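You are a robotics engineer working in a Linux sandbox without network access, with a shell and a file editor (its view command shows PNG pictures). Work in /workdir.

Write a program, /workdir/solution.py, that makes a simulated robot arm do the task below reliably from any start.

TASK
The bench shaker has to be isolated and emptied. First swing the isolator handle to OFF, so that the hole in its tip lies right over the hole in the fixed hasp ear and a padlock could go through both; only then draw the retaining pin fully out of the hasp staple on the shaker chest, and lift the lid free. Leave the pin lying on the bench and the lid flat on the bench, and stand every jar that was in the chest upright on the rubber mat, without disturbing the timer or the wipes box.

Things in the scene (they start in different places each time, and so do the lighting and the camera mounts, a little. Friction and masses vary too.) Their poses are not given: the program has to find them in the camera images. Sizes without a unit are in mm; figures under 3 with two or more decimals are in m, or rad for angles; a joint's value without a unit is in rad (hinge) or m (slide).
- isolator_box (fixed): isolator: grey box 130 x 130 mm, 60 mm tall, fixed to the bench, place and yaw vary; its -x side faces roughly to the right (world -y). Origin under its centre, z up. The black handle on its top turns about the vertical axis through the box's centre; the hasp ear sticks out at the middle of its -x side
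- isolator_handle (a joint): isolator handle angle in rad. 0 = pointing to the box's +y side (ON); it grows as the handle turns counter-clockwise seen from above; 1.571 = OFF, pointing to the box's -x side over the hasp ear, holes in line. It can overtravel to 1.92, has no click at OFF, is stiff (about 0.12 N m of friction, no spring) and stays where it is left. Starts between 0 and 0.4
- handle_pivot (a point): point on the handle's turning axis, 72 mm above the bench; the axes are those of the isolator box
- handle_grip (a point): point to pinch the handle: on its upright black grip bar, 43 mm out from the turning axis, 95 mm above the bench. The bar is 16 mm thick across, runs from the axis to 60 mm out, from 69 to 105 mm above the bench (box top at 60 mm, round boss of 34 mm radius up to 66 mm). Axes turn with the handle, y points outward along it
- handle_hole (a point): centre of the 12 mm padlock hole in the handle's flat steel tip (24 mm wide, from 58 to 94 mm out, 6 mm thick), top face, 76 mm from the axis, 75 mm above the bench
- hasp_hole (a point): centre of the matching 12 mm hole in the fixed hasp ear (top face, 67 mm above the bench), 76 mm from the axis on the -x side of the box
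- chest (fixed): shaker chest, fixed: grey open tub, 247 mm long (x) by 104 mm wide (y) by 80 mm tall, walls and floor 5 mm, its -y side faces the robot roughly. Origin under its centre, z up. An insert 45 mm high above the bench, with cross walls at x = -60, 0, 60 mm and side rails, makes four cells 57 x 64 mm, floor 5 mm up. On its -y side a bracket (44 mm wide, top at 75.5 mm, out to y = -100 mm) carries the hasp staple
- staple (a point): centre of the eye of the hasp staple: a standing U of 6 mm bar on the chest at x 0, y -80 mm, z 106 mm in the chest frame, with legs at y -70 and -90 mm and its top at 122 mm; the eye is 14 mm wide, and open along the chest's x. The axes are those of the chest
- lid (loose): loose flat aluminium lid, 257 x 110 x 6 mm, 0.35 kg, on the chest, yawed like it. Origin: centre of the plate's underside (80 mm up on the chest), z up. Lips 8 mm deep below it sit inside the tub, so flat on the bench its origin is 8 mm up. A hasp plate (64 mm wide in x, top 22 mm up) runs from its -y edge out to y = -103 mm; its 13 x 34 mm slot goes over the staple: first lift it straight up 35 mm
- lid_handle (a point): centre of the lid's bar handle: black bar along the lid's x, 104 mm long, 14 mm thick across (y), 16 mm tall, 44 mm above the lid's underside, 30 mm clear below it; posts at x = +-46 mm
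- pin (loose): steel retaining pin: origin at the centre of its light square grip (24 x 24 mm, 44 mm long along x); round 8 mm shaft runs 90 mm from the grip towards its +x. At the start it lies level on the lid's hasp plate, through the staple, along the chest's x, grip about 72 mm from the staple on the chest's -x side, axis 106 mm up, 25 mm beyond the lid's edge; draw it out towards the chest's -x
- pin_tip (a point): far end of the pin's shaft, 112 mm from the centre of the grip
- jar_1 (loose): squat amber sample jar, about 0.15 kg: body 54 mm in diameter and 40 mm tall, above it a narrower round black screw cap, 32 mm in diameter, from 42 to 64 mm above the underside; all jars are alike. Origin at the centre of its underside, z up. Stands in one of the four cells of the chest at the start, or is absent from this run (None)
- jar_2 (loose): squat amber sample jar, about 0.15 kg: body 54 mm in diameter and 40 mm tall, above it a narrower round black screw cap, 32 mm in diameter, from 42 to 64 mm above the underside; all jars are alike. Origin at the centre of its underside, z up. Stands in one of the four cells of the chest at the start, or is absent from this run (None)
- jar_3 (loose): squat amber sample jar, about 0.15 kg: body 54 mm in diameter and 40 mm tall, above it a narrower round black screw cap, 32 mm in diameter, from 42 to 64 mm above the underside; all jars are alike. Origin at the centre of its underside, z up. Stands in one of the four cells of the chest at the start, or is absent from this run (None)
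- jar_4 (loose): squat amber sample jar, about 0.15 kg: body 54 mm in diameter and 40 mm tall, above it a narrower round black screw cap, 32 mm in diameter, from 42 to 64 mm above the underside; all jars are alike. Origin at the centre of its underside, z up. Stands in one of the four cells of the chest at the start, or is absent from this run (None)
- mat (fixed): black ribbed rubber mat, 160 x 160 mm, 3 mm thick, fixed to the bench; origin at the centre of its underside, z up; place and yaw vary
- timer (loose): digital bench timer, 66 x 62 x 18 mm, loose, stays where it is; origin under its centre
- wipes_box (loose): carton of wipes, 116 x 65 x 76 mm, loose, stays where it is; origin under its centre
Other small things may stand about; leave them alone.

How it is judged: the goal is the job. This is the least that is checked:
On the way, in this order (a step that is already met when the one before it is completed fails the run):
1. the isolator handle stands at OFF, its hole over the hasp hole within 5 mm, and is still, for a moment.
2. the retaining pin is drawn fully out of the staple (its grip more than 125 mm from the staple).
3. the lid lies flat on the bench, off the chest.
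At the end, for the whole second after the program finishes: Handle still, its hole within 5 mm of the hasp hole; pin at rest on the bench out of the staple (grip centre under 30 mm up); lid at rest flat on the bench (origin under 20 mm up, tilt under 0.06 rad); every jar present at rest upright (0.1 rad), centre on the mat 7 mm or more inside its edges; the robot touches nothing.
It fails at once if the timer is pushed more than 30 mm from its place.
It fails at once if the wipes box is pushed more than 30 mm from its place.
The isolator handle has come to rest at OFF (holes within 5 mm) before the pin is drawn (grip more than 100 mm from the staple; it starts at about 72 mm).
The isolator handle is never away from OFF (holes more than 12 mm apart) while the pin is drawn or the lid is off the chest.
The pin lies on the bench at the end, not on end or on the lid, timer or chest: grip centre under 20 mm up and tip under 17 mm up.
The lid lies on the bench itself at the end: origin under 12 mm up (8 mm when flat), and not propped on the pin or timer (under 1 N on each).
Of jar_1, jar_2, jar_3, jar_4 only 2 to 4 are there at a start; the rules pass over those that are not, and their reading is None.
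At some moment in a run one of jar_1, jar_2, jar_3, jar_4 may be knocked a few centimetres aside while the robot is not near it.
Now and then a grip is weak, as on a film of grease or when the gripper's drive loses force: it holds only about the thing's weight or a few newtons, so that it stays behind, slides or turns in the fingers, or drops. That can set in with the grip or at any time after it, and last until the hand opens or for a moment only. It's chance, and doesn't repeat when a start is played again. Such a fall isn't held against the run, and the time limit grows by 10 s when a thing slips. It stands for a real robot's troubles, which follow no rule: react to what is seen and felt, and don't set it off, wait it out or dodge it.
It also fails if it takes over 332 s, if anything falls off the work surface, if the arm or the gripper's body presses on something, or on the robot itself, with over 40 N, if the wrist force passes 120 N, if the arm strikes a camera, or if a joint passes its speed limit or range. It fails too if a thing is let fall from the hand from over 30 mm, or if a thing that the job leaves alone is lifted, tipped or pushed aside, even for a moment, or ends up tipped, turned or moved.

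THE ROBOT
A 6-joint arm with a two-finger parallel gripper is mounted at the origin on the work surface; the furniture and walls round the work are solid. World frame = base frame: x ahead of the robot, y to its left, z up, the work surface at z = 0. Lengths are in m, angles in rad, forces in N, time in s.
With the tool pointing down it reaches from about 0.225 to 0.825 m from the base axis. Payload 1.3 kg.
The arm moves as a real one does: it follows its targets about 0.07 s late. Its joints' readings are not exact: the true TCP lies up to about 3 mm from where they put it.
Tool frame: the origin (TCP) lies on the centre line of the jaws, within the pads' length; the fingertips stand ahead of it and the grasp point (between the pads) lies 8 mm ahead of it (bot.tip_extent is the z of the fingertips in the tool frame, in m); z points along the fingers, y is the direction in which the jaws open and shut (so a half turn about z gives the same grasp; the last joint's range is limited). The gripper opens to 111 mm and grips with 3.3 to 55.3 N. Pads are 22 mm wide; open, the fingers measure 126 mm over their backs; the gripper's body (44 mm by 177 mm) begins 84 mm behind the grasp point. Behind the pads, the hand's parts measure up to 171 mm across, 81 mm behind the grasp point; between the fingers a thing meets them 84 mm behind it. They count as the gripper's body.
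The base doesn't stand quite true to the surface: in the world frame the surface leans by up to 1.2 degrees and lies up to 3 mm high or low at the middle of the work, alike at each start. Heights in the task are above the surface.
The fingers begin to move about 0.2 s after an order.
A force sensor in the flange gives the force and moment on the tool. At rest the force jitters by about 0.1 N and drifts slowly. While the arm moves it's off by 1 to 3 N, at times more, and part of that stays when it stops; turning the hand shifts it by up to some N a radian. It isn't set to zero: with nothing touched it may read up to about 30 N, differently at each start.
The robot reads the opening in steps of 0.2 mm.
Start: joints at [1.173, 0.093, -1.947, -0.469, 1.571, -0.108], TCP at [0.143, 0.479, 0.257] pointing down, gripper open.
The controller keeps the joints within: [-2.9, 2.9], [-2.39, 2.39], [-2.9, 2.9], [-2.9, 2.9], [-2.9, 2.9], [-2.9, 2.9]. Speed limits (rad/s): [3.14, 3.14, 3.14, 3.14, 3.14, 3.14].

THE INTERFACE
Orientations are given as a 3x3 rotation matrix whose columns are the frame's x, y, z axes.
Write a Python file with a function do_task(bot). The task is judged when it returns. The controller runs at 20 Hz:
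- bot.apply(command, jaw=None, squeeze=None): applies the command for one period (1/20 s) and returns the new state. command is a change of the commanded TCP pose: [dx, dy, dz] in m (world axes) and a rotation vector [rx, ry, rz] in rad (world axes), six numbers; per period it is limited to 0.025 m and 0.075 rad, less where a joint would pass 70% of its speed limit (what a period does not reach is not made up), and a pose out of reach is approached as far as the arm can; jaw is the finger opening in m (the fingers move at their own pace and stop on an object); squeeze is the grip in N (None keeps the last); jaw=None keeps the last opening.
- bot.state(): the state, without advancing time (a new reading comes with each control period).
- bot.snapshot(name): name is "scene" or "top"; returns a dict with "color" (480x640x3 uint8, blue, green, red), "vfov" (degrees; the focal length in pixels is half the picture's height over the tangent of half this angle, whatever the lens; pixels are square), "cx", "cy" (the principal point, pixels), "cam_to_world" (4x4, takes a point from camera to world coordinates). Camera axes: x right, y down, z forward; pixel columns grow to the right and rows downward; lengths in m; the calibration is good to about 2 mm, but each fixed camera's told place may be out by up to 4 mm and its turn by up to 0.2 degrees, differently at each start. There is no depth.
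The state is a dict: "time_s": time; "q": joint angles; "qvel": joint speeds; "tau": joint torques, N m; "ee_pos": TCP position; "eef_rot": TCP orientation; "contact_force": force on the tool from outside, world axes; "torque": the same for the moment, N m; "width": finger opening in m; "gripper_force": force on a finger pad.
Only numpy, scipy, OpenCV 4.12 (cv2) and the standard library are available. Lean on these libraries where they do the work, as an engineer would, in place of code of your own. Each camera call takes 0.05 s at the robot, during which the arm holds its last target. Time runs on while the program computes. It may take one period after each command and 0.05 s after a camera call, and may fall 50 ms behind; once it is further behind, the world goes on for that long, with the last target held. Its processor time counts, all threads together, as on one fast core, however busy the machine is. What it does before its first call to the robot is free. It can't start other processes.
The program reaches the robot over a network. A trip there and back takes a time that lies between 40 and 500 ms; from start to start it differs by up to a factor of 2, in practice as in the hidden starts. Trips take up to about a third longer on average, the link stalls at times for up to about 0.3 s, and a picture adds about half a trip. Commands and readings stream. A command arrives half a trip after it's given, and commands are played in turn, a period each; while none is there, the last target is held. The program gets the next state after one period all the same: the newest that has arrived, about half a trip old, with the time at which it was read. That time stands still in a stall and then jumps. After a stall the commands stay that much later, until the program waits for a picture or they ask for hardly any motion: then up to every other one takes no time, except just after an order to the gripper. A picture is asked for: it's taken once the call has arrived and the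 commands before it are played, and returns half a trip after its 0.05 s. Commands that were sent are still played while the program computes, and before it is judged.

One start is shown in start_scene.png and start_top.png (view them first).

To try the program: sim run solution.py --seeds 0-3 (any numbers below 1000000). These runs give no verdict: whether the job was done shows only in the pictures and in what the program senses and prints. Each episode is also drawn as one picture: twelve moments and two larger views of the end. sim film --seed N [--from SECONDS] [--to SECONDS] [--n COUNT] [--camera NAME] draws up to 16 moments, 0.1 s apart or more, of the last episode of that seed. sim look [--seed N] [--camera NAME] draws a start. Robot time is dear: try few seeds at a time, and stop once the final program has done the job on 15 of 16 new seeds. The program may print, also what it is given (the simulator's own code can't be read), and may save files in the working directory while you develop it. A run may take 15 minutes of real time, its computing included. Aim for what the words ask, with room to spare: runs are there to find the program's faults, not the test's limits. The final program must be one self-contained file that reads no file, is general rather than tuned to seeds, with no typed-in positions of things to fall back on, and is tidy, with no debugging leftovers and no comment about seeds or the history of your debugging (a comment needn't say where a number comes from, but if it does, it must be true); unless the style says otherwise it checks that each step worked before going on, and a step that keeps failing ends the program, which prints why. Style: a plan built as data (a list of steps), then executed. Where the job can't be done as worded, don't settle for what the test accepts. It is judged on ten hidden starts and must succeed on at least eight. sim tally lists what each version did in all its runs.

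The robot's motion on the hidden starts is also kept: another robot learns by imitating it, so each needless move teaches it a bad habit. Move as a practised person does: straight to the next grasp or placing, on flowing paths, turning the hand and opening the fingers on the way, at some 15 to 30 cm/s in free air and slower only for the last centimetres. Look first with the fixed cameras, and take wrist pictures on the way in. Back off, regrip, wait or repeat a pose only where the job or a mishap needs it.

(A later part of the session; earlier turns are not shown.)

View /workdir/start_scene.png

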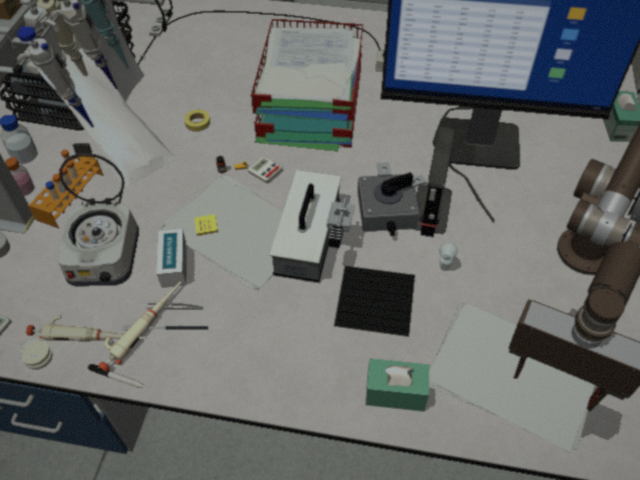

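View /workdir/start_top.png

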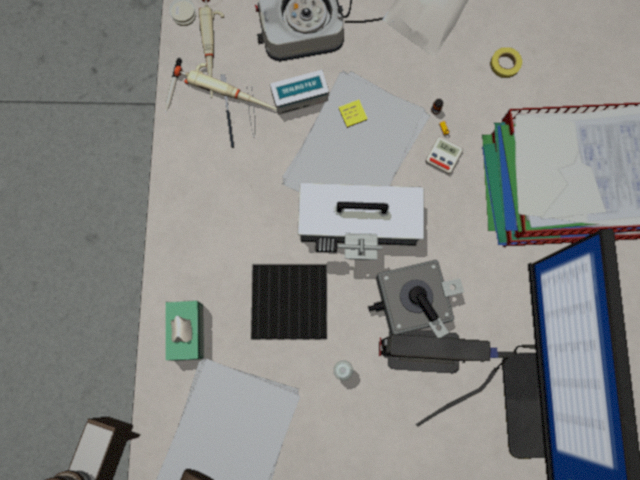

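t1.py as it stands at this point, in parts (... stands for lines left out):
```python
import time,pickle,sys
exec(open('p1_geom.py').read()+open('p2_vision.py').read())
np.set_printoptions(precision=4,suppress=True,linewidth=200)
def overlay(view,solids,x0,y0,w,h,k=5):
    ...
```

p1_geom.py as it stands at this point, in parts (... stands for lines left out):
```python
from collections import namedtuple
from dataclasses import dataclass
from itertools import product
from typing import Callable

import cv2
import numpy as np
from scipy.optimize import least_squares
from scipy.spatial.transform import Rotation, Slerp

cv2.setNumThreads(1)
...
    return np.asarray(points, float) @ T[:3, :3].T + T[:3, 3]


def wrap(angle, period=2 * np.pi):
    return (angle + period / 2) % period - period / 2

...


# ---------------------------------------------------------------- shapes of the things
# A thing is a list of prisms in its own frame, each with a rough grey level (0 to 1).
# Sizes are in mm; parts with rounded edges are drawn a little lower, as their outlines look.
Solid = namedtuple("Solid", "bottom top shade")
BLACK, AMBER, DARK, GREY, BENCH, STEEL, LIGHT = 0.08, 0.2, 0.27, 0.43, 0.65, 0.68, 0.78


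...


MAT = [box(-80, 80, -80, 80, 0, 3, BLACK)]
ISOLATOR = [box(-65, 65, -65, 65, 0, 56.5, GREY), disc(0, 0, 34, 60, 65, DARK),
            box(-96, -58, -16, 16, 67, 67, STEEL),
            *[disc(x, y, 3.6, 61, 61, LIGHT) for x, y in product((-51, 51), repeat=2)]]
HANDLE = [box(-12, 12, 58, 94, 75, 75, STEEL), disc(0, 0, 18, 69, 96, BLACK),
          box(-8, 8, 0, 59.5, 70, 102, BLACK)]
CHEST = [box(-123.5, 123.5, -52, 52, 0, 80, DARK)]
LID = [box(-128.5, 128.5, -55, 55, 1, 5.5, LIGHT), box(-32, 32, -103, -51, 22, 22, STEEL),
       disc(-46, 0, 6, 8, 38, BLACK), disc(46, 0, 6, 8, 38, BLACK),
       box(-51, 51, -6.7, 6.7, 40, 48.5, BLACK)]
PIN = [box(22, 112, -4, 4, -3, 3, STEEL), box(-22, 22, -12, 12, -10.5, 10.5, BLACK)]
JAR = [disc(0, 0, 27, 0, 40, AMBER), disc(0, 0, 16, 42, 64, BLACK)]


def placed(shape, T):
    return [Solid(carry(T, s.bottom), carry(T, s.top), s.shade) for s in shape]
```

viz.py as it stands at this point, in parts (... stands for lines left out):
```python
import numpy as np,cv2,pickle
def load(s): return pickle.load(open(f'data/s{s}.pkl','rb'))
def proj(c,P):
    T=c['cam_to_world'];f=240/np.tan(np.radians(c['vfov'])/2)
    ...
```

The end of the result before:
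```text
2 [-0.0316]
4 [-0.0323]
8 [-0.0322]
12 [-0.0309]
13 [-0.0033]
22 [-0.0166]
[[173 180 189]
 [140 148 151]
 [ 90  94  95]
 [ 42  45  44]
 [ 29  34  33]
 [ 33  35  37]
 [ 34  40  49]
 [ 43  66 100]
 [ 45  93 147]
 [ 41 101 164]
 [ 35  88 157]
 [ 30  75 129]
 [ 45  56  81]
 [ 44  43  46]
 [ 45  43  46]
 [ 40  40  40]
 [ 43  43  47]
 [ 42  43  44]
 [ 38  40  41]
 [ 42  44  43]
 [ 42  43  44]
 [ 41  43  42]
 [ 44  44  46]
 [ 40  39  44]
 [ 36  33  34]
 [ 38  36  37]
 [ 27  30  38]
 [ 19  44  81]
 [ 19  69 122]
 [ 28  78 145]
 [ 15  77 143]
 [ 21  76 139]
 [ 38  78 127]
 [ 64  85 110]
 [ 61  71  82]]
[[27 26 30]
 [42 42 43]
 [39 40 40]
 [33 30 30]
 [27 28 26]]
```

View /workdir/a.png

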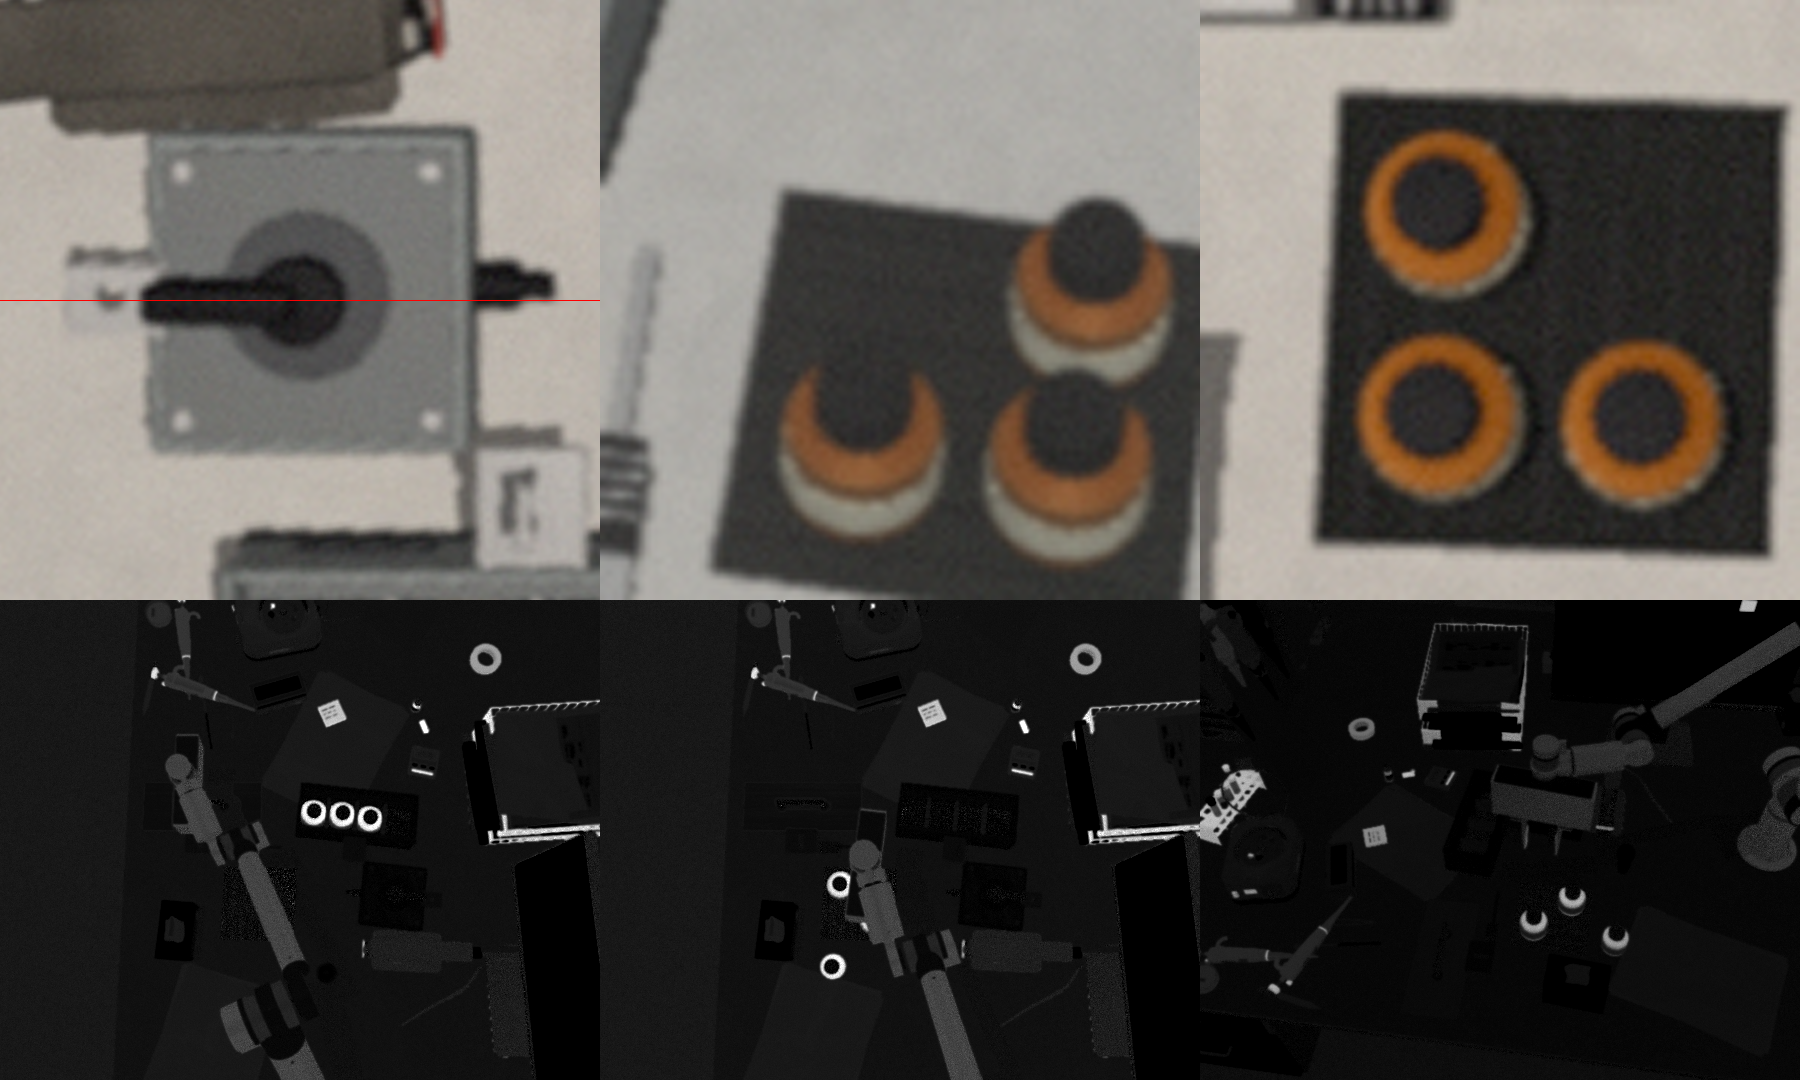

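```bash
cd /workdir; python3 - <<'E'
t=open('p1_geom.py').read()
t=t.replace('"""','"""',1)
t='''"""Isolate the bench shaker, open its chest and stand the jars on the mat.

The things are found by fitting simple solid models to the pictures of the two fixed cameras.
The job is the list PLAN at the end of this file. Each step is checked by the fingers while it
runs and by a picture taken during the next grip. After a mishap the arm withdraws, looks at
everything again and goes on with the first step that is not done.
"""
'''+t.replace("from dataclasses import dataclass\n","").replace("from typing import Callable\n","").replace("from scipy.optimize import least_squares\nfrom scipy.spatial.transform import Rotation, Slerp","from scipy.optimize import least_squares, linear_sum_assignment\nfrom scipy.spatial.transform import Rotation").replace("from collections import namedtuple","from collections import Counter, namedtuple")
t=t.replace('''def wrap(angle''','''def pose_of(x, y, z, yaw, pitch=0.0, roll=0.0):
    return frame(x, y, z, yaw) @ turn([0, pitch, 0]) @ turn([roll, 0, 0])


def shifted(pose, by):
    return frame(*by) @ pose


def at_height(pose, z):
    return shifted(pose, (z - pose[2, 3]) * UP)


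def heading(pose):
    return np.arctan2(pose[1, 0], pose[0, 0])


def tilt(pose):
    return np.arccos(np.clip(pose[2, 2], -1, 1))


def within(pose, points):
    """Coordinates of bench points in the frame `pose`."""
    return carry(np.linalg.inv(pose), points)


def apart(a, b):
    """Horizontal distance between two poses."""
    return np.linalg.norm(a[:2, 3] - b[:2, 3])


def wrap(angle''')
t=t.replace("BLACK, AMBER, DARK, GREY, BENCH, STEEL, LIGHT = 0.08, 0.2, 0.27","BLACK, DARK, GREY, BENCH, STEEL, LIGHT = 0.08, 0.27")
t=t.replace("in its own frame, each with a rough grey level (0 to 1).","in its own frame, lowest first, each with a rough grey level (0 to 1).")
a=t.index('ISOLATOR = [');b=t.index('def placed')
t=t[:a]+'''ISOLATOR = [box(-65, 65, -65, 65, 0, 56.5, GREY),
            *[disc(x, y, 3.6, 61, 61, LIGHT) for x, y in product((-51, 51), repeat=2)],
            disc(0, 0, 34, 60, 65, DARK), box(-96, -58, -16, 16, 67, 67, STEEL)]
HANDLE = [box(-12, 12, 58, 94, 75, 75, STEEL), disc(0, 0, 18, 69, 96, BLACK),
          box(-8, 8, 0, 59.5, 70, 102, BLACK)]
CHEST = [box(-123.5, 123.5, -52, 52, 0, 80, DARK)]
LID = [box(-128.5, 128.5, -55, 55, 1, 5.5, LIGHT), box(-32, 32, -103, -51, 22, 22, STEEL),
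       disc(-46, 0, 6, 8, 38, BLACK), disc(46, 0, 6, 8, 38, BLACK),
       box(-51, 51, -6.7, 6.7, 40, 48.5, BLACK)]
PIN = [box(22, 112, -4, 4, 1, 1, LIGHT), box(-22, 22, -12, 12, -10.5, 10.5, BLACK),
       *[box(x - 1.5, x + 1.5, -12, 12, 11, 11, STEEL) for x in (-12, -4, 4, 12)]]
JAR = [disc(0, 0, 27, 0, 5, DARK), disc(0, 0, 27, 5, 26, LIGHT), disc(0, 0, 27, 26, 38, DARK),
       disc(0, 0, 16, 42, 64, BLACK)]
JAR_AMBER = [s._replace(shade=amber) for s, amber in zip(JAR, (1.0, BLACK, 1.0, BLACK))]


'''+t[b:]
open('p1_geom.py','w').write(t)

t=open('p2_vision.py').read()
t=t.replace('''        self.correct(correction)

''','''        self.correct(correction)

    @cached_property
    def amber(self):
        """How amber each pixel is, with the bench taken for neutral."""
        blue, _, red = cv2.split(cv2.GaussianBlur(self.color.astype(np.float32), (0, 0), 0.6))
        red *= np.median(blue[::8, ::8] / (red[::8, ::8] + 1))
        return np.clip(((red - blue) / (red + blue + 20) - 0.15) / 0.3, 0, 1)

''',1)
a=t.index('def faces');b=t.index('def search')
t=t[:a]+'''def faces(view, solids):
    """Outlines to paint, far to near: (solid's index, vertex indices, pixels, shade)."""
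    axis = solids[0].top[0] - solids[0].bottom[0]
    from_above = axis @ (view.pose[:3, 3] - solids[0].top[0]) >= 0
    out = []
    for i, s in list(enumerate(solids))[::1 if from_above else -1]:
        uv = view.project(np.vstack([s.bottom, s.top])).astype(np.float32)
        whole = cv2.convexHull(uv, returnPoints=False).ravel()
        out.append((i, whole, uv[whole], s.shade if s.shade == BLACK else 0.65 * s.shade))
        if s.shade != BLACK:
            n = len(s.top)
            first = n if from_above else 0
            end = first + cv2.convexHull(uv[first:first + n], returnPoints=False).ravel()
            out.append((i, end, uv[end], s.shade))
    return out


def paint(outlines, margin, zoom, ground=BENCH):
    """Image of face numbers (0: ground) at `zoom` times the resolution, its corner, the shades."""
    uv = np.vstack([f[2] for f in outlines])
    corner = np.floor(uv.min(0)) - margin
    size = (np.ceil(uv.max(0)) + margin + 1 - corner).astype(int)
    labels = np.zeros(size[::-1] * zoom, np.uint8)
    for k, f in enumerate(outlines):
        fine = (f[2] - corner + 0.5) * zoom - 0.5
        cv2.fillConvexPoly(labels, np.round(fine * 16).astype(np.int32), k + 1, shift=4)
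    return labels, corner, np.array([ground] + [f[3] for f in outlines], np.float32)


def match(view, solids, anchor, reach, shrink=1, ground=BENCH, image=None):
    """Slide a drawing of the solids over the picture, up to `reach` metres from where they are.

    Returns the best correlation and where the point `anchor` then lies.
    """
    image = view.grey if image is None else image
    labels, corner, shades = paint(faces(view, solids), 4, 3, ground)
    size = (labels.shape[1] // 3, labels.shape[0] // 3)
    drawing = cv2.resize(shades[labels], size, interpolation=cv2.INTER_AREA)
    drawing = cv2.GaussianBlur(drawing, (0, 0), 0.8)
    mask = cv2.dilate((labels[1::3, 1::3] > 0).astype(np.float32), np.ones((7, 7)))
    slack = reach * view.focal / np.linalg.norm(view.pose[:3, 3] - anchor)
    limit = np.array(image.shape[::-1])
    lo = np.clip(corner - slack, 0, limit - size).astype(int)
    hi = np.clip(corner + size + slack + 1, size, limit).astype(int)
    images = [image[lo[1]:hi[1], lo[0]:hi[0]], drawing, mask]
    if shrink > 1:
        images = [cv2.resize(m, None, fx=1 / shrink, fy=1 / shrink, interpolation=cv2.INTER_AREA)
                  for m in images]
    scores = cv2.matchTemplate(*images[:2], cv2.TM_CCOEFF_NORMED, mask=images[2])
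    _, score, _, at = cv2.minMaxLoc(np.where(abs(scores) <= 1, scores, 0))
    return score, view.locate(view.project(anchor) + lo + shrink * np.array(at) - corner, anchor[2])


'''+t[b:]
t=t.replace("paint(outlines, margin=6)","paint(outlines, 6, 4)")
t=t.replace("pin_x=PIN_SEAT[0], pin_y=PIN_SEAT[1])","pin_x=PIN_SEAT[0])").replace("frame(pin_x, pin_y, PIN_SEAT[2])","frame(pin_x, *PIN_SEAT[1:])")
t=t.replace("PIN_SEAT[:2], np","PIN_SEAT[0], np").replace("0.2, 0.01, 0.003,","0.2, 0.003,").replace("v[12:]","v[11:]").replace("v[7:12]","v[7:11]")
t=t.replace('''    return fit(views, build, guess, spread, reaches=(5, 3, 2, 1.5, 1.5))
''','''    return fit(views, build, guess, spread, reaches=(5, 3, 2, 1.5, 1.5))


def see_shape(shape, z):
    """A function that scores a pose of this shape in a view; z is the height of its middle."""
    def see(view, pose, reach, shrink=1):
        anchor = carry(pose, [0, 0, z])
        score, at = max((match(view, placed(shape, pose), anchor, reach, shrink, ground)
                         for ground in (BENCH, BLACK)), key=lambda found: found[0])
        return score, shifted(pose, at - anchor)
    return see


see_pin, see_lid, see_jar_shading = see_shape(PIN, 0.0), see_shape(LID, 0.044), see_shape(JAR, 0.03)


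def see_jar_amber(view, pose, reach):
    anchor = carry(pose, [0, 0, 0.03])
    score, at = match(view, placed(JAR_AMBER, pose), anchor, reach, 1, BLACK, view.amber)
    return score, shifted(pose, at - anchor)


def see_jar(view, pose, reach):
    score, pose = see_jar_amber(view, pose, reach)
    return (score + see_jar_shading(view, pose, 0.002)[0]) / 2, pose


def settle(views, see, pose, middle, spins):
    """Climb from a pose found in the top picture to the one that fits both pictures best.

    The thing is moved along the top camera's ray through its point `middle`, and turned about
    that point by the (axis in its frame, largest angle) pairs in `spins`.
    """
    top, side = views

    def rate(pose):
        score, pose = see(top, pose, 0.006)
        return (score + see(side, pose, 0.004)[0]) / 2, pose

    def lifted(pose, z):
        point = carry(pose, middle)
        return shifted(pose, top.locate(top.project(point), max(z, 0.01)) - point)

    def best(poses):
        return max(map(rate, poses), key=lambda found: found[0])

    score, pose = best(lifted(pose, z) for z in np.arange(0.01, 0.16, 0.01))
    for scale in (1, 0.5, 0.25, 0.12):
        for axis, span in spins:
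            score, pose = best(pose @ frame(*middle) @ turn(np.multiply(axis, a)) @ frame(*-middle)
                               for a in scale * span * np.array([0, -0.5, 0.5, -1, 1]))
        score, pose = best(lifted(pose, carry(pose, middle)[2] + dz)
                           for dz in scale * np.array([0, -0.012, 0.012, -0.024, 0.024]))
    return score, pose


def refine(views, shape, pose, spread):
    """Edge fit of a loose thing; `spread` is the doubt in its x, y, z, yaw, pitch and roll."""
    return pose @ pose_of(*fit(views, lambda v: placed(shape, pose @ pose_of(*v)), np.zeros(6), spread))


def amber_spots(view, background):
    """Middles of the patches of amber, about as large as a jar, that are new since `background`."""
    known = cv2.dilate((background.amber > 0.3).astype(np.uint8), np.ones((5, 5)))
    density = cv2.GaussianBlur(view.amber * (1 - known), (0, 0), 7.5)
    peaks = (density == cv2.dilate(density, np.ones((15, 15)))) & (density > 0.08)
    return [view.locate((u, v), 0.035) for v, u in np.argwhere(peaks)]


class FreeSpace:
    """Map of the bare bench: the largest patch without edges in the first top picture."""
    CELL, CORNER, SIZE = 0.002, np.array([0.1, -0.35]), (400, 470)
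    REACH = (0.28, 0.78)

    def __init__(self, view):
        self.points = np.dstack([*(np.indices(self.SIZE) * self.CELL + self.CORNER[:, None, None]),
                                 np.zeros(self.SIZE)])
        image = view.sample(view.project(self.points), view.color).astype(np.float32) / 255
        lab = cv2.GaussianBlur(cv2.cvtColor(image, cv2.COLOR_BGR2Lab), (0, 0), 1.5)
        slope = np.sqrt((cv2.Sobel(lab, -1, 1, 0) ** 2 + cv2.Sobel(lab, -1, 0, 1) ** 2).sum(2)) / 8
        _, labels, stats, _ = cv2.connectedComponentsWithStats((slope > 0.5).astype(np.uint8))
        edges = (labels > 0) & (stats[labels, cv2.CC_STAT_AREA] > 40)
        _, labels, stats, _ = cv2.connectedComponentsWithStats((~edges).astype(np.uint8), connectivity=4)
        self.bare = labels == 1 + stats[1:, cv2.CC_STAT_AREA].argmax()

    def cover(self, pose, rectangles):
        """Mask of the rectangles (x0, x1, y0, y1), given in the frame `pose`."""
        mask = np.zeros(self.SIZE, np.uint8)
        for x0, x1, y0, y1 in rectangles:
            corners = carry(pose, [(x0, y0, 0), (x1, y0, 0), (x1, y1, 0), (x0, y1, 0)])[:, :2]
            cv2.fillConvexPoly(mask, np.round((corners - self.CORNER) / self.CELL)[:, ::-1].astype(np.int32), 1)
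        return mask > 0

    def spot(self, needs, near, yaws):
        """A roomy pose close to `near`; `needs` pairs a mask with the rectangles that must lie in it."""
        points = self.points[::2, ::2]
        radius = np.linalg.norm(points, axis=2)
        travel = np.linalg.norm(points[..., :2] - near[:2, 3], axis=2)
        travel[(radius < self.REACH[0]) | (radius > self.REACH[1])] = np.inf
        rooms = [cv2.distanceTransform(np.pad(mask, 1).astype(np.uint8), cv2.DIST_L2, 3)[1:-1:2, 1:-1:2]
                 .clip(0, 10).astype(np.uint8) for mask, _ in needs]
        found = []
        for yaw in yaws:
            middle = frame(*(self.CORNER + 80 * self.CELL), 0, yaw)
            kernels = [self.cover(middle, rectangles)[:161:2, :161:2].astype(np.uint8) for _, rectangles in needs]
            room = self.CELL * np.min([cv2.erode(r, k) for r, k in zip(rooms, kernels)], axis=0)
            cost = np.where(room > 0, travel - 12 * room + 0.1 * abs(wrap(yaw - heading(near))), np.inf)
            at = np.unravel_index(cost.argmin(), cost.shape)
            found.append((cost[at], frame(*points[at], yaw)))
        cost, pose = min(found, key=lambda f: f[0])
        if np.isinf(cost):
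            raise StepFailed("there is no free place on the bench")
        return pose
''')
open('p2_vision.py','w').write(t)
t=open('p1_geom.py').read().replace("from itertools","from functools import cached_property\nfrom itertools");open('p1_geom.py','w').write(t)

t=open('p3_arm.py').read()
a=t.index('def shifted');b=t.index('START =');t=t[:a]+t[b:]
t=t.replace("ACCELERATION = 0.8","ACCELERATION = 0.7")
a=t.index('class Arm')
t=t[:a]+'''class Arm:
    """Streams poses of the grasp point, given in the bench frame as the cameras see it."""

    def __init__(self, bot):
        self.bot = bot
        self.state = bot.state()
        self.offset = np.zeros(3)            # from where the cameras see a thing to where the arm feels it
        self.pose = self.previous = START
        self.sent = self.tcp_target(START)
        self.jaw = self.squeeze = None
        self.held = None                     # width of the thing between the fingers
        self.readings = []                   # (yaw, force) of each period
        self.zero = (0.0, np.zeros(3), np.zeros(3))

    def tcp_target(self, pose):
        return BENCH_TO_WORLD @ shifted(pose, self.offset) @ frame(z=-GRASP_AHEAD)

    def tare(self, periods=5):
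        """Zero the force on the last readings; their change with the hand's yaw is taken out too."""
        yaws, forces = (np.array(column) for column in zip(*self.readings[-periods:]))
        turned = wrap(yaws - yaws[-1])
        drift = np.polyfit(turned, forces, 1)[0] if np.ptp(turned) > 0.5 else np.zeros(3)
        self.zero = (yaws[-1], np.median((forces - np.outer(turned, drift))[-8:], axis=0), drift)

    @property
    def force(self):
        yaw, zero, drift = self.zero
        return np.mean([f - zero - drift * wrap(y - yaw) for y, f in self.readings[-2:]], axis=0)

    def step(self, pose, give=()):
        """One period. `give` lists the directions in which the hand yields to force."""
        for direction in give:
            push = direction @ self.force
            self.offset += GIVE * PERIOD * np.clip(push - np.clip(push, -2, 2), -25, 25) * direction
        target = self.tcp_target(pose)
        spin = Rotation.from_matrix(target[:3, :3] @ self.sent[:3, :3].T).as_rotvec()
        self.state = self.bot.apply(np.r_[target[:3, 3] - self.sent[:3, 3], spin],
                                    jaw=self.jaw, squeeze=self.squeeze)
        self.previous, self.pose, self.sent = self.pose, pose, target
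        self.readings.append((heading(self.state["eef_rot"]), self.state["contact_force"]))

    def hold(self, seconds, give=()):
        for _ in range(round(seconds / PERIOD)):
            self.step(self.pose, give)

    def move(self, vias, give=(), give_within=np.inf):
        """Follow the waypoints, yielding over the first stretch; fail if the thing in hand is lost."""
        start = self.pose[:3, 3]
        for pose in trajectory(self.pose, vias):
            self.step(pose, give if np.linalg.norm(pose[:3, 3] - start) < give_within else ())
            if self.held and self.state["width"] < self.held - 0.005:
                self.brake()
                raise StepFailed("it slipped out of the fingers")

    def brake(self):
        pace = self.pose[:3, 3] - self.previous[:3, 3]
        pace[2] = max(pace[2], 0)
        for share in (0.75, 0.5, 0.25):
            self.step(shifted(self.pose, share * pace))

    def relax(self, give, limit):
        """Yield until the force in these directions is under the limit."""
        for _ in range(30):
            if all(abs(direction @ self.force) < limit for direction in give):
                return
            self.step(self.pose, give)

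    def close(self, squeeze):
        self.jaw, self.squeeze = 0.0, squeeze
        self.hold(PERIOD)

    def confirm_grip(self, width):
        """Wait until the fingers have stopped, and check that they hold something of this width."""
        history = []
        for _ in range(30):
            self.step(self.pose)
            history.append(self.state["width"])
            pressing = self.state["gripper_force"] > 0.7 * self.squeeze
            closed_on_it = abs(history[-1] - width) < 0.004
            if closed_on_it and (pressing or len(history) > 5 and np.ptp(history[-6:]) < 0.0005):
                self.held = width
                return
            if history[-1] < width - 0.005:
                break
        raise StepFailed(f"the fingers closed to {1000 * history[-1]:.0f} mm, not {1000 * width:.0f} mm")

    def release(self, opening):
        """Order the fingers open, after checking that they still hold the thing."""
        self.hold(0.1)
        kept = abs(self.state["width"] - self.held) < 0.005
        self.jaw, self.held = opening, None
        self.hold(PERIOD)
        if not kept:
            raise StepFailed("it was not in the fingers at the end of the move")
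'''
open('p3_arm.py','w').write(t)
E
cat > p4_job.py <<'E'


# ---------------------------------------------------------------- what is known of the bench
OFF = np.pi / 2
HANDLE_TOLERANCE = 0.045                     # 3.4 mm between the holes
STAPLE = np.array([0.0, -0.080, 0.106])
CELLS = [np.array([x, 0.0, 0.005]) for x in (-0.09, -0.03, 0.03, 0.09)]
MAT_TOP = 0.003
SLOTS = [np.array([x, y, MAT_TOP]) for x, y in product((-0.035, 0.035), repeat=2)]
X, Y = np.eye(3)[:2]

# Footprints as rectangles (x0, x1, y0, y1).
MAT_AREA = [(-0.08, 0.08, -0.08, 0.08)]
LID_AREA = [(-0.129, 0.129, -0.055, 0.055), (-0.032, 0.032, -0.103, 0.0)]
PIN_AREA = [(-0.022, 0.022, -0.012, 0.012), (0.0, 0.112, -0.004, 0.004)]
FINGERS_AREA = [(-0.012, 0.012, -0.028, 0.028)]
BODY_AREA = [(-0.022, 0.022, -0.089, 0.089)]


def grown(area, by):
    return [(x0 - by, x1 + by, y0 - by, y1 + by) for x0, x1, y0, y1 in area]


class Cell:
    """The arm, the cameras and the poses of the things as last seen or left."""

    def __init__(self, bot):
        self.bot = bot
        views = [View(bot.snapshot(name)) for name in ("top", "scene")]
        v = survey(views)
        self.first_top = views[0]
        self.corrections = dict(zip(("top", "scene"), v[11:].reshape(2, 6)))
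        self.mat, self.isolator, self.chest = (frame(x, y, 0, yaw) for x, y, yaw in (v[:3], v[3:6], v[7:10]))
        self.handle = v[6]
        self.pin = self.chest @ frame(v[10], *PIN_SEAT[1:])
        self.lid = self.chest @ frame(z=LID_SEAT)
        self.jars = []                       # filled once the chest is open
        self.lid_confirmed = self.inspected = False
        self.space = FreeSpace(self.first_top)
        self.choose_places()
        self.arm = Arm(bot)

    def look(self, name):
        return View(self.bot.snapshot(name), self.corrections[name])

    def choose_places(self):
        """Free places for the lid and, beside it, the pin."""
        space, yaw = self.space, heading(self.chest)
        self.lid_place = at_height(
            space.spot([(space.bare, LID_AREA)], self.lid, yaw + np.linspace(-0.6, 0.6, 9)), 0.008)
        beside_lid = space.bare & ~space.cover(self.lid_place, LID_AREA)
        low = space.bare | space.cover(self.mat, grown(MAT_AREA, 0.015))
        self.pin_place = at_height(
            space.spot([(beside_lid, PIN_AREA + FINGERS_AREA), (low, BODY_AREA)],
                       self.pin @ frame(-0.1), yaw + np.linspace(-1.6, 1.6, 17)), 0.012)

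    # -- states of the job
    def handle_is_off(self):
        return abs(self.handle - OFF) < HANDLE_TOLERANCE

    def pin_is_down(self):
        taken = self.space.cover(self.mat, MAT_AREA) | self.space.cover(self.lid_place, grown(LID_AREA, 0.004))
        return (self.pin[2, 3] < 0.02 and carry(self.pin, 0.112 * X)[2] < 0.022
                and not (taken & self.space.cover(self.pin, PIN_AREA)).any())

    def lid_is_down(self):
        in_the_way = self.space.cover(self.lid, LID_AREA[:1]) & ~self.space.bare
        return self.lid[2, 3] < 0.016 and tilt(self.lid) < 0.06 and in_the_way.sum() < 10

    def in_chest(self, jar):
        return np.all(abs(within(self.chest, jar[:3, 3])[:2]) < (0.12, 0.045))

    def on_mat(self, jar):
        return (abs(within(self.mat, jar[:3, 3])[:2]).max() < 0.056
                and tilt(jar) < 0.1 and jar[2, 3] < 0.01)

    def jars_are_placed(self):
        return bool(self.jars) and all(map(self.on_mat, self.jars))

    # -- looking
    def measure_handle(self, views):
        def solids(x, y, angle):
            return isolator_solids(x, y, heading(self.isolator), angle)
        centre = self.isolator[:3, 3]
        angles = [(a,) for a in np.arange(0, 1.95, 0.1)]
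        _, (_, _, angle) = search(views[0], lambda *v: solids(*v)[-2:], centre, 0.003, angles, 0.09)
        self.handle = fit(views, lambda v: solids(*centre[:2], v[0]), [angle], [0.2])[0]

    def standing_jar(self, view, point):
        """Score and pose of a jar that stands near this point on chest floor, mat or bench."""
        jar = frame(*point[:2])
        z = 0.005 if self.in_chest(jar) else MAT_TOP if self.on_mat(jar) else 0.0
        return see_jar_amber(view, at_height(jar, z), 0.012)

    def jar_spots(self, top):
        spots = [p for p in amber_spots(top, self.first_top) if 0.2 < np.linalg.norm(p[:2]) < 0.9]
        return [p for p in spots if not self.in_chest(frame(*p))]

    def jars_in_cells(self, top):
        found = [self.standing_jar(top, carry(self.chest, cell)) for cell in CELLS]
        return [jar for score, jar in found if score > 0.7]

    def track_jars(self, top, in_hand):
        """Update the jars outside the chest that are in plain sight."""
        seen = [jar for score, jar in (self.standing_jar(top, p) for p in self.jar_spots(top)) if score > 0.8]
        known = [i for i, jar in enumerate(self.jars) if i != in_hand and not self.in_chest(jar)]
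        if seen and known:
            distances = np.array([[apart(self.jars[i], jar) for jar in seen] for i in known])
            for row, column in zip(*linear_sum_assignment(np.sqrt(distances))):
                self.jars[known[row]] = seen[column]

    def find_loose(self, views, name, see, shape, middle, expected, yaws, spins):
        """Pose of the pin or lid: one of those expected, or wherever it has fallen."""
        for pose in expected:
            (score, moved), (other, _) = (see(view, pose, 0.006) for view in views)
            if score > 0.75 and other > 0.6:
                return moved
        centre = self.chest @ frame(-0.15, -0.04, 0.05)
        rough = [see(views[0], centre @ frame(yaw=yaw), 0.28, 2) for yaw in yaws]
        rough.sort(key=lambda found: -found[0])
        score, pose = max((settle(views, see, pose, middle, spins) for _, pose in rough[:2]),
                          key=lambda found: found[0])
        if score < 0.5:
            raise StepFailed(f"the {name} cannot be seen")
        return refine(views, shape, pose, [0.003, 0.003, 0.003, 0.05, 0.05, 0.05 if len(spins) > 2 else 1e-4])

    def find_jars(self, views):
        top, side = views
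        jars = self.jars_in_cells(top) + [self.standing_jar(top, p)[1] for p in self.jar_spots(top)]
        self.jars = jars

    def inspect(self):
        """Find everything anew, with the arm out of the way."""
        views = [self.look("top"), self.look("scene")]
        self.measure_handle(views)
        self.pin = self.find_loose(views, "pin", see_pin, PIN, np.zeros(3), [self.pin],
                                   np.arange(0, 2 * np.pi, np.pi / 16), [(UP, 0.15), (Y, 0.8)])
        self.lid = self.find_loose(views, "lid", see_lid, LID, 0.044 * UP, [self.lid],
                                   np.linspace(-1.2, 1.2, 17), [(UP, 0.1), (Y, 0.4), (X, 0.5)])
        if self.lid_is_down():
            self.lid_confirmed = True
            self.find_jars(views)

    # -- planning
    def mat_spot(self, moving):
        """Where on the mat jar number `moving` can stand, or None."""
        others = [jar for i, jar in enumerate(self.jars) if i != moving]

        def room(spot):
            return min([1.0] + [apart(spot, jar) for jar in others])
        slots = sorted((self.mat @ frame(*slot) for slot in SLOTS), key=lambda s: -apart(s, self.chest))
        steps = np.linspace(-0.048, 0.048, 13)
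        gap = max((self.mat @ frame(x, y, MAT_TOP) for x, y in product(steps, steps)), key=room)
        return next((spot for spot in slots + [gap] if room(spot) > 0.062), None)

    def next_jar(self):
        """The jar to move now: the nearest that is not on the mat, or one that is in its way."""
        waiting = [i for i, jar in enumerate(self.jars) if not self.on_mat(jar)]
        index = min(waiting, key=lambda i: (not self.in_chest(self.jars[i]), apart(self.jars[i], self.arm.pose)))
        if self.mat_spot(index) is not None:
            return index
        return min(range(len(self.jars)), key=lambda i: apart(self.jars[i], self.mat))

    def clearance(self, a, b, radius):
        """Height at which a thing of this radius clears all that lies between poses a and b."""
        obstacles = [(carry(self.chest, STAPLE), 0.015, 0.122), (self.isolator[:3, 3], 0.06, 0.105)]
        obstacles += [(carry(self.lid, x * X), 0.03, self.lid[2, 3] + 0.052) for x in (-0.04, 0, 0.04)]
        line = np.linspace(a[:2, 3], b[:2, 3], 40)
        return max([0.11] + [top + 0.015 for point, size, top in obstacles
                             if np.linalg.norm(line - point[:2], axis=1).min() < size + radius + 0.015])


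# ---------------------------------------------------------------- the steps
FINGERTIPS = 0.011                           # ahead of the grasp point
JAR_GRIP = 0.056                             # grasp point above a jar's underside


def back(pose, distance):
    """The pose drawn back along the fingers."""
    return pose @ frame(z=-distance)


def facing(pose):
    """Of the two equal grasps, half a turn apart, the one nearer the middle of the wrist's range."""
    middle = np.arctan2(pose[1, 3], pose[0, 3]) + 1.0
    return pose if abs(wrap(heading(pose) - middle)) <= np.pi / 2 else pose @ frame(yaw=np.pi)


def reach(cell, grasp, opening, height=0.0):
    """Up, across and down onto a grasp in one movement, setting the fingers on the way."""
    arm = cell.arm
    if np.allclose(arm.pose, grasp, atol=1e-3):
        return
    arm.jaw = opening
    entry = back(grasp, 0.02)
    height = max(height, cell.clearance(arm.pose, grasp, 0.04) + FINGERTIPS + 0.02, entry[2, 3] + 0.03)
    rise = [Via(at_height(arm.pose, height), FREE, 0.04)] if arm.pose[2, 3] < height - 0.02 else []
    drop = min(0.1, height - entry[2, 3])
    arm.move(rise + [Via(at_height(entry, height), FREE, min(drop, 0.04 if rise else 0.1)),
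                     Via(entry, FREE, 0.003), Via(grasp, NEAR)])


def lower(target, height):
    """Waypoints across at this height and gently down to the target."""
    return [Via(at_height(target, height), FREE, min(0.05, height - target[2, 3] - 0.025)),
            Via(shifted(target, 0.012 * UP), FREE, 0.003), Via(target, TOUCH)]


def swing_handle(cell):
    arm = cell.arm

    def grasp(angle):
        # High on the bar, so that the gripper's body passes over what stands round the box.
        return hand(carry(cell.isolator @ frame(yaw=angle), [0, 0.043, 0.104]),
                    heading(cell.isolator) + angle - np.pi / 2)

    since = len(arm.readings)
    reach(cell, grasp(cell.handle), 0.048, height=0.24)
    arm.close(40)
    arm.hold(0.2)
    arm.tare(len(arm.readings) - since)
    arm.confirm_grip(0.016)
    arc = np.linspace(cell.handle, OFF + 0.01, 12)[1:]           # the hand lags a little under load
    arm.move([Via(grasp(angle), FREE, 0.02) for angle in arc], give=(X, Y))
    arm.hold(0.3, give=(X, Y))
    arm.relax((X, Y), 3.5)
    arm.release(0.048)
    arm.hold(0.25)
    cell.handle = OFF


def remove_pin(cell):
    arm = cell.arm
    grasp = facing(cell.pin @ hand([0, 0, 0.004], 0))
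    across = (grasp[:3, 1],)
    reach(cell, grasp, 0.048)
    arm.close(20)
    top = cell.look("top")
    arm.tare()
    staple = within(cell.pin, carry(cell.chest, STAPLE))
    in_staple = 0 < staple[0] < 0.13 and np.linalg.norm(staple[1:]) < 0.02
    if in_staple:
        cell.measure_handle([top])
        if not cell.handle_is_off():
            raise StepFailed("the handle is not at OFF")
    arm.confirm_grip(0.024)
    arm.relax(across, 6)
    target = cell.pin_place @ np.linalg.inv(cell.pin) @ grasp
    if in_staple:
        first = Via(shifted(grasp, (staple[0] - 0.155) * cell.pin[:3, 0]), 0.15, 0.02)
    else:
        first = Via(at_height(grasp, cell.clearance(grasp, target, 0.11) + 0.03), FREE, 0.03)
    arm.move([first] + lower(target, first.pose[2, 3]), give=across, give_within=0.04)
    arm.release(0.042)
    arm.hold(0.2)
    cell.pin = cell.pin_place


def remove_lid(cell):
    arm = cell.arm
    grasp = facing(cell.lid @ hand([0, 0, 0.044], 0))
    across = (grasp[:3, 1],)
    reach(cell, grasp, 0.042)
    arm.close(25)
    top = cell.look("top")
    arm.tare()
    if cell.lid[2, 3] > 0.07 and see_pin(top, cell.pin, 0.01)[0] < 0.6:
        raise StepFailed("the pin is not where it was laid")
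    arm.confirm_grip(0.014)
    arm.relax(across, 6)
    target = cell.lid_place @ np.linalg.inv(cell.lid) @ grasp
    height = max(grasp[2, 3], 0.124) + 0.066
    arm.move([Via(at_height(grasp, height - 0.03), NEAR, 0.002), Via(at_height(grasp, height), FREE, 0.025)]
             + lower(target, height), give=across, give_within=0.03)
    arm.release(0.054)
    cell.lid, cell.lid_confirmed = cell.lid_place, False
    top = cell.look("top")
    cell.jars = cell.jars or cell.jars_in_cells(top)
    if not cell.jars:
        raise StepFailed("no jar is to be seen in the chest")


def move_jar(cell):
    arm = cell.arm
    index = cell.next_jar()
    jar = cell.jars[index]
    grasp = facing(hand(jar[:3, 3] + JAR_GRIP * UP, heading(cell.chest)))
    reach(cell, grasp, 0.054)
    arm.close(15)
    top = cell.look("top")
    if not cell.lid_confirmed and see_lid(top, cell.lid, 0.008)[0] < 0.7:
        raise StepFailed("the lid is not where it was laid")
    cell.lid_confirmed = True
    cell.track_jars(top, index)
    spot = cell.mat_spot(index)
    if spot is None:
        raise StepFailed("there is no room on the mat")
    arm.confirm_grip(0.032)
    target = hand(spot[:3, 3] + JAR_GRIP * UP, heading(grasp))
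    height = cell.clearance(grasp, target, 0.027) + JAR_GRIP
    arm.move([Via(shifted(grasp, 0.035 * UP), NEAR, 0.002), Via(at_height(grasp, height), FREE, 0.04)]
             + lower(target, height))
    arm.release(0.054)
    arm.hold(0.2)
    cell.jars[index] = spot


def withdraw(cell):
    """Let go, leave the cameras a clear view and look at everything."""
    arm = cell.arm
    if arm.jaw == 0.0:
        arm.jaw, arm.held = min(max(arm.state["width"] + 0.02, 0.054), 0.11), None
        arm.hold(0.3)
    arm.move([Via(at_height(arm.pose, 0.24), FREE, 0.07), Via(START)])
    cell.inspect()
    cell.inspected = True


Step = namedtuple("Step", "name is_done run tries")
PLAN = [
    Step("swing the isolator handle to OFF", Cell.handle_is_off, swing_handle, 4),
    Step("draw the pin and lay it on the bench", Cell.pin_is_down, remove_pin, 6),
    Step("lift the lid off and lay it on the bench", Cell.lid_is_down, remove_lid, 5),
    Step("stand a jar on the mat", Cell.jars_are_placed, move_jar, 12),
    Step("withdraw and check the work", lambda cell: cell.inspected, withdraw, 8),
]


def execute(plan, cell):
    """Run the first step that is not done, until all are."""
    tries, trouble = Counter(), "it did not have its effect"
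    while step := next((s for s in plan if not s.is_done(cell)), None):
        tries[step.name] += 1
        if tries[step.name] > step.tries:
            raise StepFailed(f"could not {step.name} in {step.tries} tries: {trouble}")
        cell.inspected = False
        try:
            step.run(cell)
        except StepFailed as failure:
            trouble = str(failure)
            print(f"{step.name}: {trouble}")
            withdraw(cell)


def do_task(bot):
    try:
        execute(PLAN, Cell(bot))
        print("done")
    except StepFailed as failure:
        print(f"stopped: {failure}")
E
cat > build.sh <<'E'
cat p1_geom.py p2_vision.py p3_arm.py p4_job.py > solution.py
E
sh build.sh; cat > t5.py <<'E'
import pickle,time
from solution import *
np.set_printoptions(precision=3,suppress=True,linewidth=200)
class B:
    def __init__(s,d): s.d=d
    def snapshot(s,n): return s.d[n][0]
    def state(s): return s.d['state']
ims=[]
for s in range(16):
    t=time.process_time();c=Cell(B(pickle.load(open(f'data/s{s}.pkl','rb'))));dt=time.process_time()-t
    print(s,round(dt,2),c.lid_place[:2,3],round(heading(c.lid_place),2),c.pin_place[:2,3],round(heading(c.pin_place),2),round(c.handle,3),[round(see(View(c.bot.d[n][0],c.corrections[n]),T,0.006)[0],2) for see,T in((see_pin,c.pin),(see_lid,c.lid)) for n in('top','scene')])
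    sp=c.space;im=c.first_top.sample(c.first_top.project(sp.points),c.first_top.color)
    im[~sp.bare]//=2;im[sp.cover(c.lid_place,LID_AREA)]=(255,0,0);im[sp.cover(c.pin_place,PIN_AREA)]=(0,0,255);ims.append(im[::-1,::-1])
cv2.imwrite('a.png',np.vstack([np.hstack(ims[i*4:i*4+4]) for i in range(4)]))
E
OMP_NUM_THREADS=1 python3 t5.py
```

View /workdir/a.png

```text
0 0.46 [0.656 0.346] -1.84 [0.564 0.442] -2.09 0.225 [0.72, 0.76, 0.83, 0.79]
1 0.36 [0.628 0.366] -1.49 [0.332 0.178] -1.29 0.103 [0.73, 0.83, 0.78, 0.8]
2 0.36 [0.656 0.354] -1.82 [0.56  0.458] -1.87 0.234 [0.65, 0.78, 0.79, 0.82]
3 0.35 [0.644 0.35 ] -1.7 [0.324 0.174] -0.95 0.323 [0.67, 0.75, 0.81, 0.8]
4 0.36 [0.636 0.354] -1.67 [0.548 0.43 ] -2.27 0.307 [0.7, 0.74, 0.83, 0.76]
5 0.35 [0.636 0.362] -1.62 [0.544 0.438] -2.22 0.185 [0.66, 0.74, 0.81, 0.77]
6 0.34 [0.636 0.358] -1.6 [0.34 0.17] -1.2 0.116 [0.69, 0.78, 0.78, 0.77]
7 0.35 [0.636 0.358] -1.64 [0.544 0.434] -2.24 0.108 [0.68, 0.68, 0.81, 0.74]
8 0.34 [0.64 0.37] -1.65 [0.444 0.11 ] -0.9 0.291 [0.66, 0.77, 0.81, 0.8]
9 0.35 [0.648 0.354] -1.81 [0.388 0.126] -2.11 0.157 [0.67, 0.77, 0.76, 0.77]
10 0.34 [0.632 0.342] -1.66 [0.544 0.422] -2.46 0.343 [0.73, 0.78, 0.82, 0.77]
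11 0.35 [0.644 0.342] -1.83 [0.548 0.438] -2.08 0.082 [0.7, 0.77, 0.75, 0.75]
12 0.35 [0.66  0.362] -1.8 [0.444 0.114] -0.85 0.179 [0.67, 0.79, 0.81, 0.76]
13 0.35 [0.636 0.358] -1.63 [0.488 0.362] -0.83 0.187 [0.7, 0.78, 0.81, 0.81]
14 0.35 [0.648 0.35 ] -1.78 [0.564 0.438] -2.28 0.077 [0.7, 0.75, 0.81, 0.77]
15 0.36 [0.64  0.366] -1.68 [0.54  0.446] -2.08 0.186 [0.65, 0.74, 0.78, 0.76]
```

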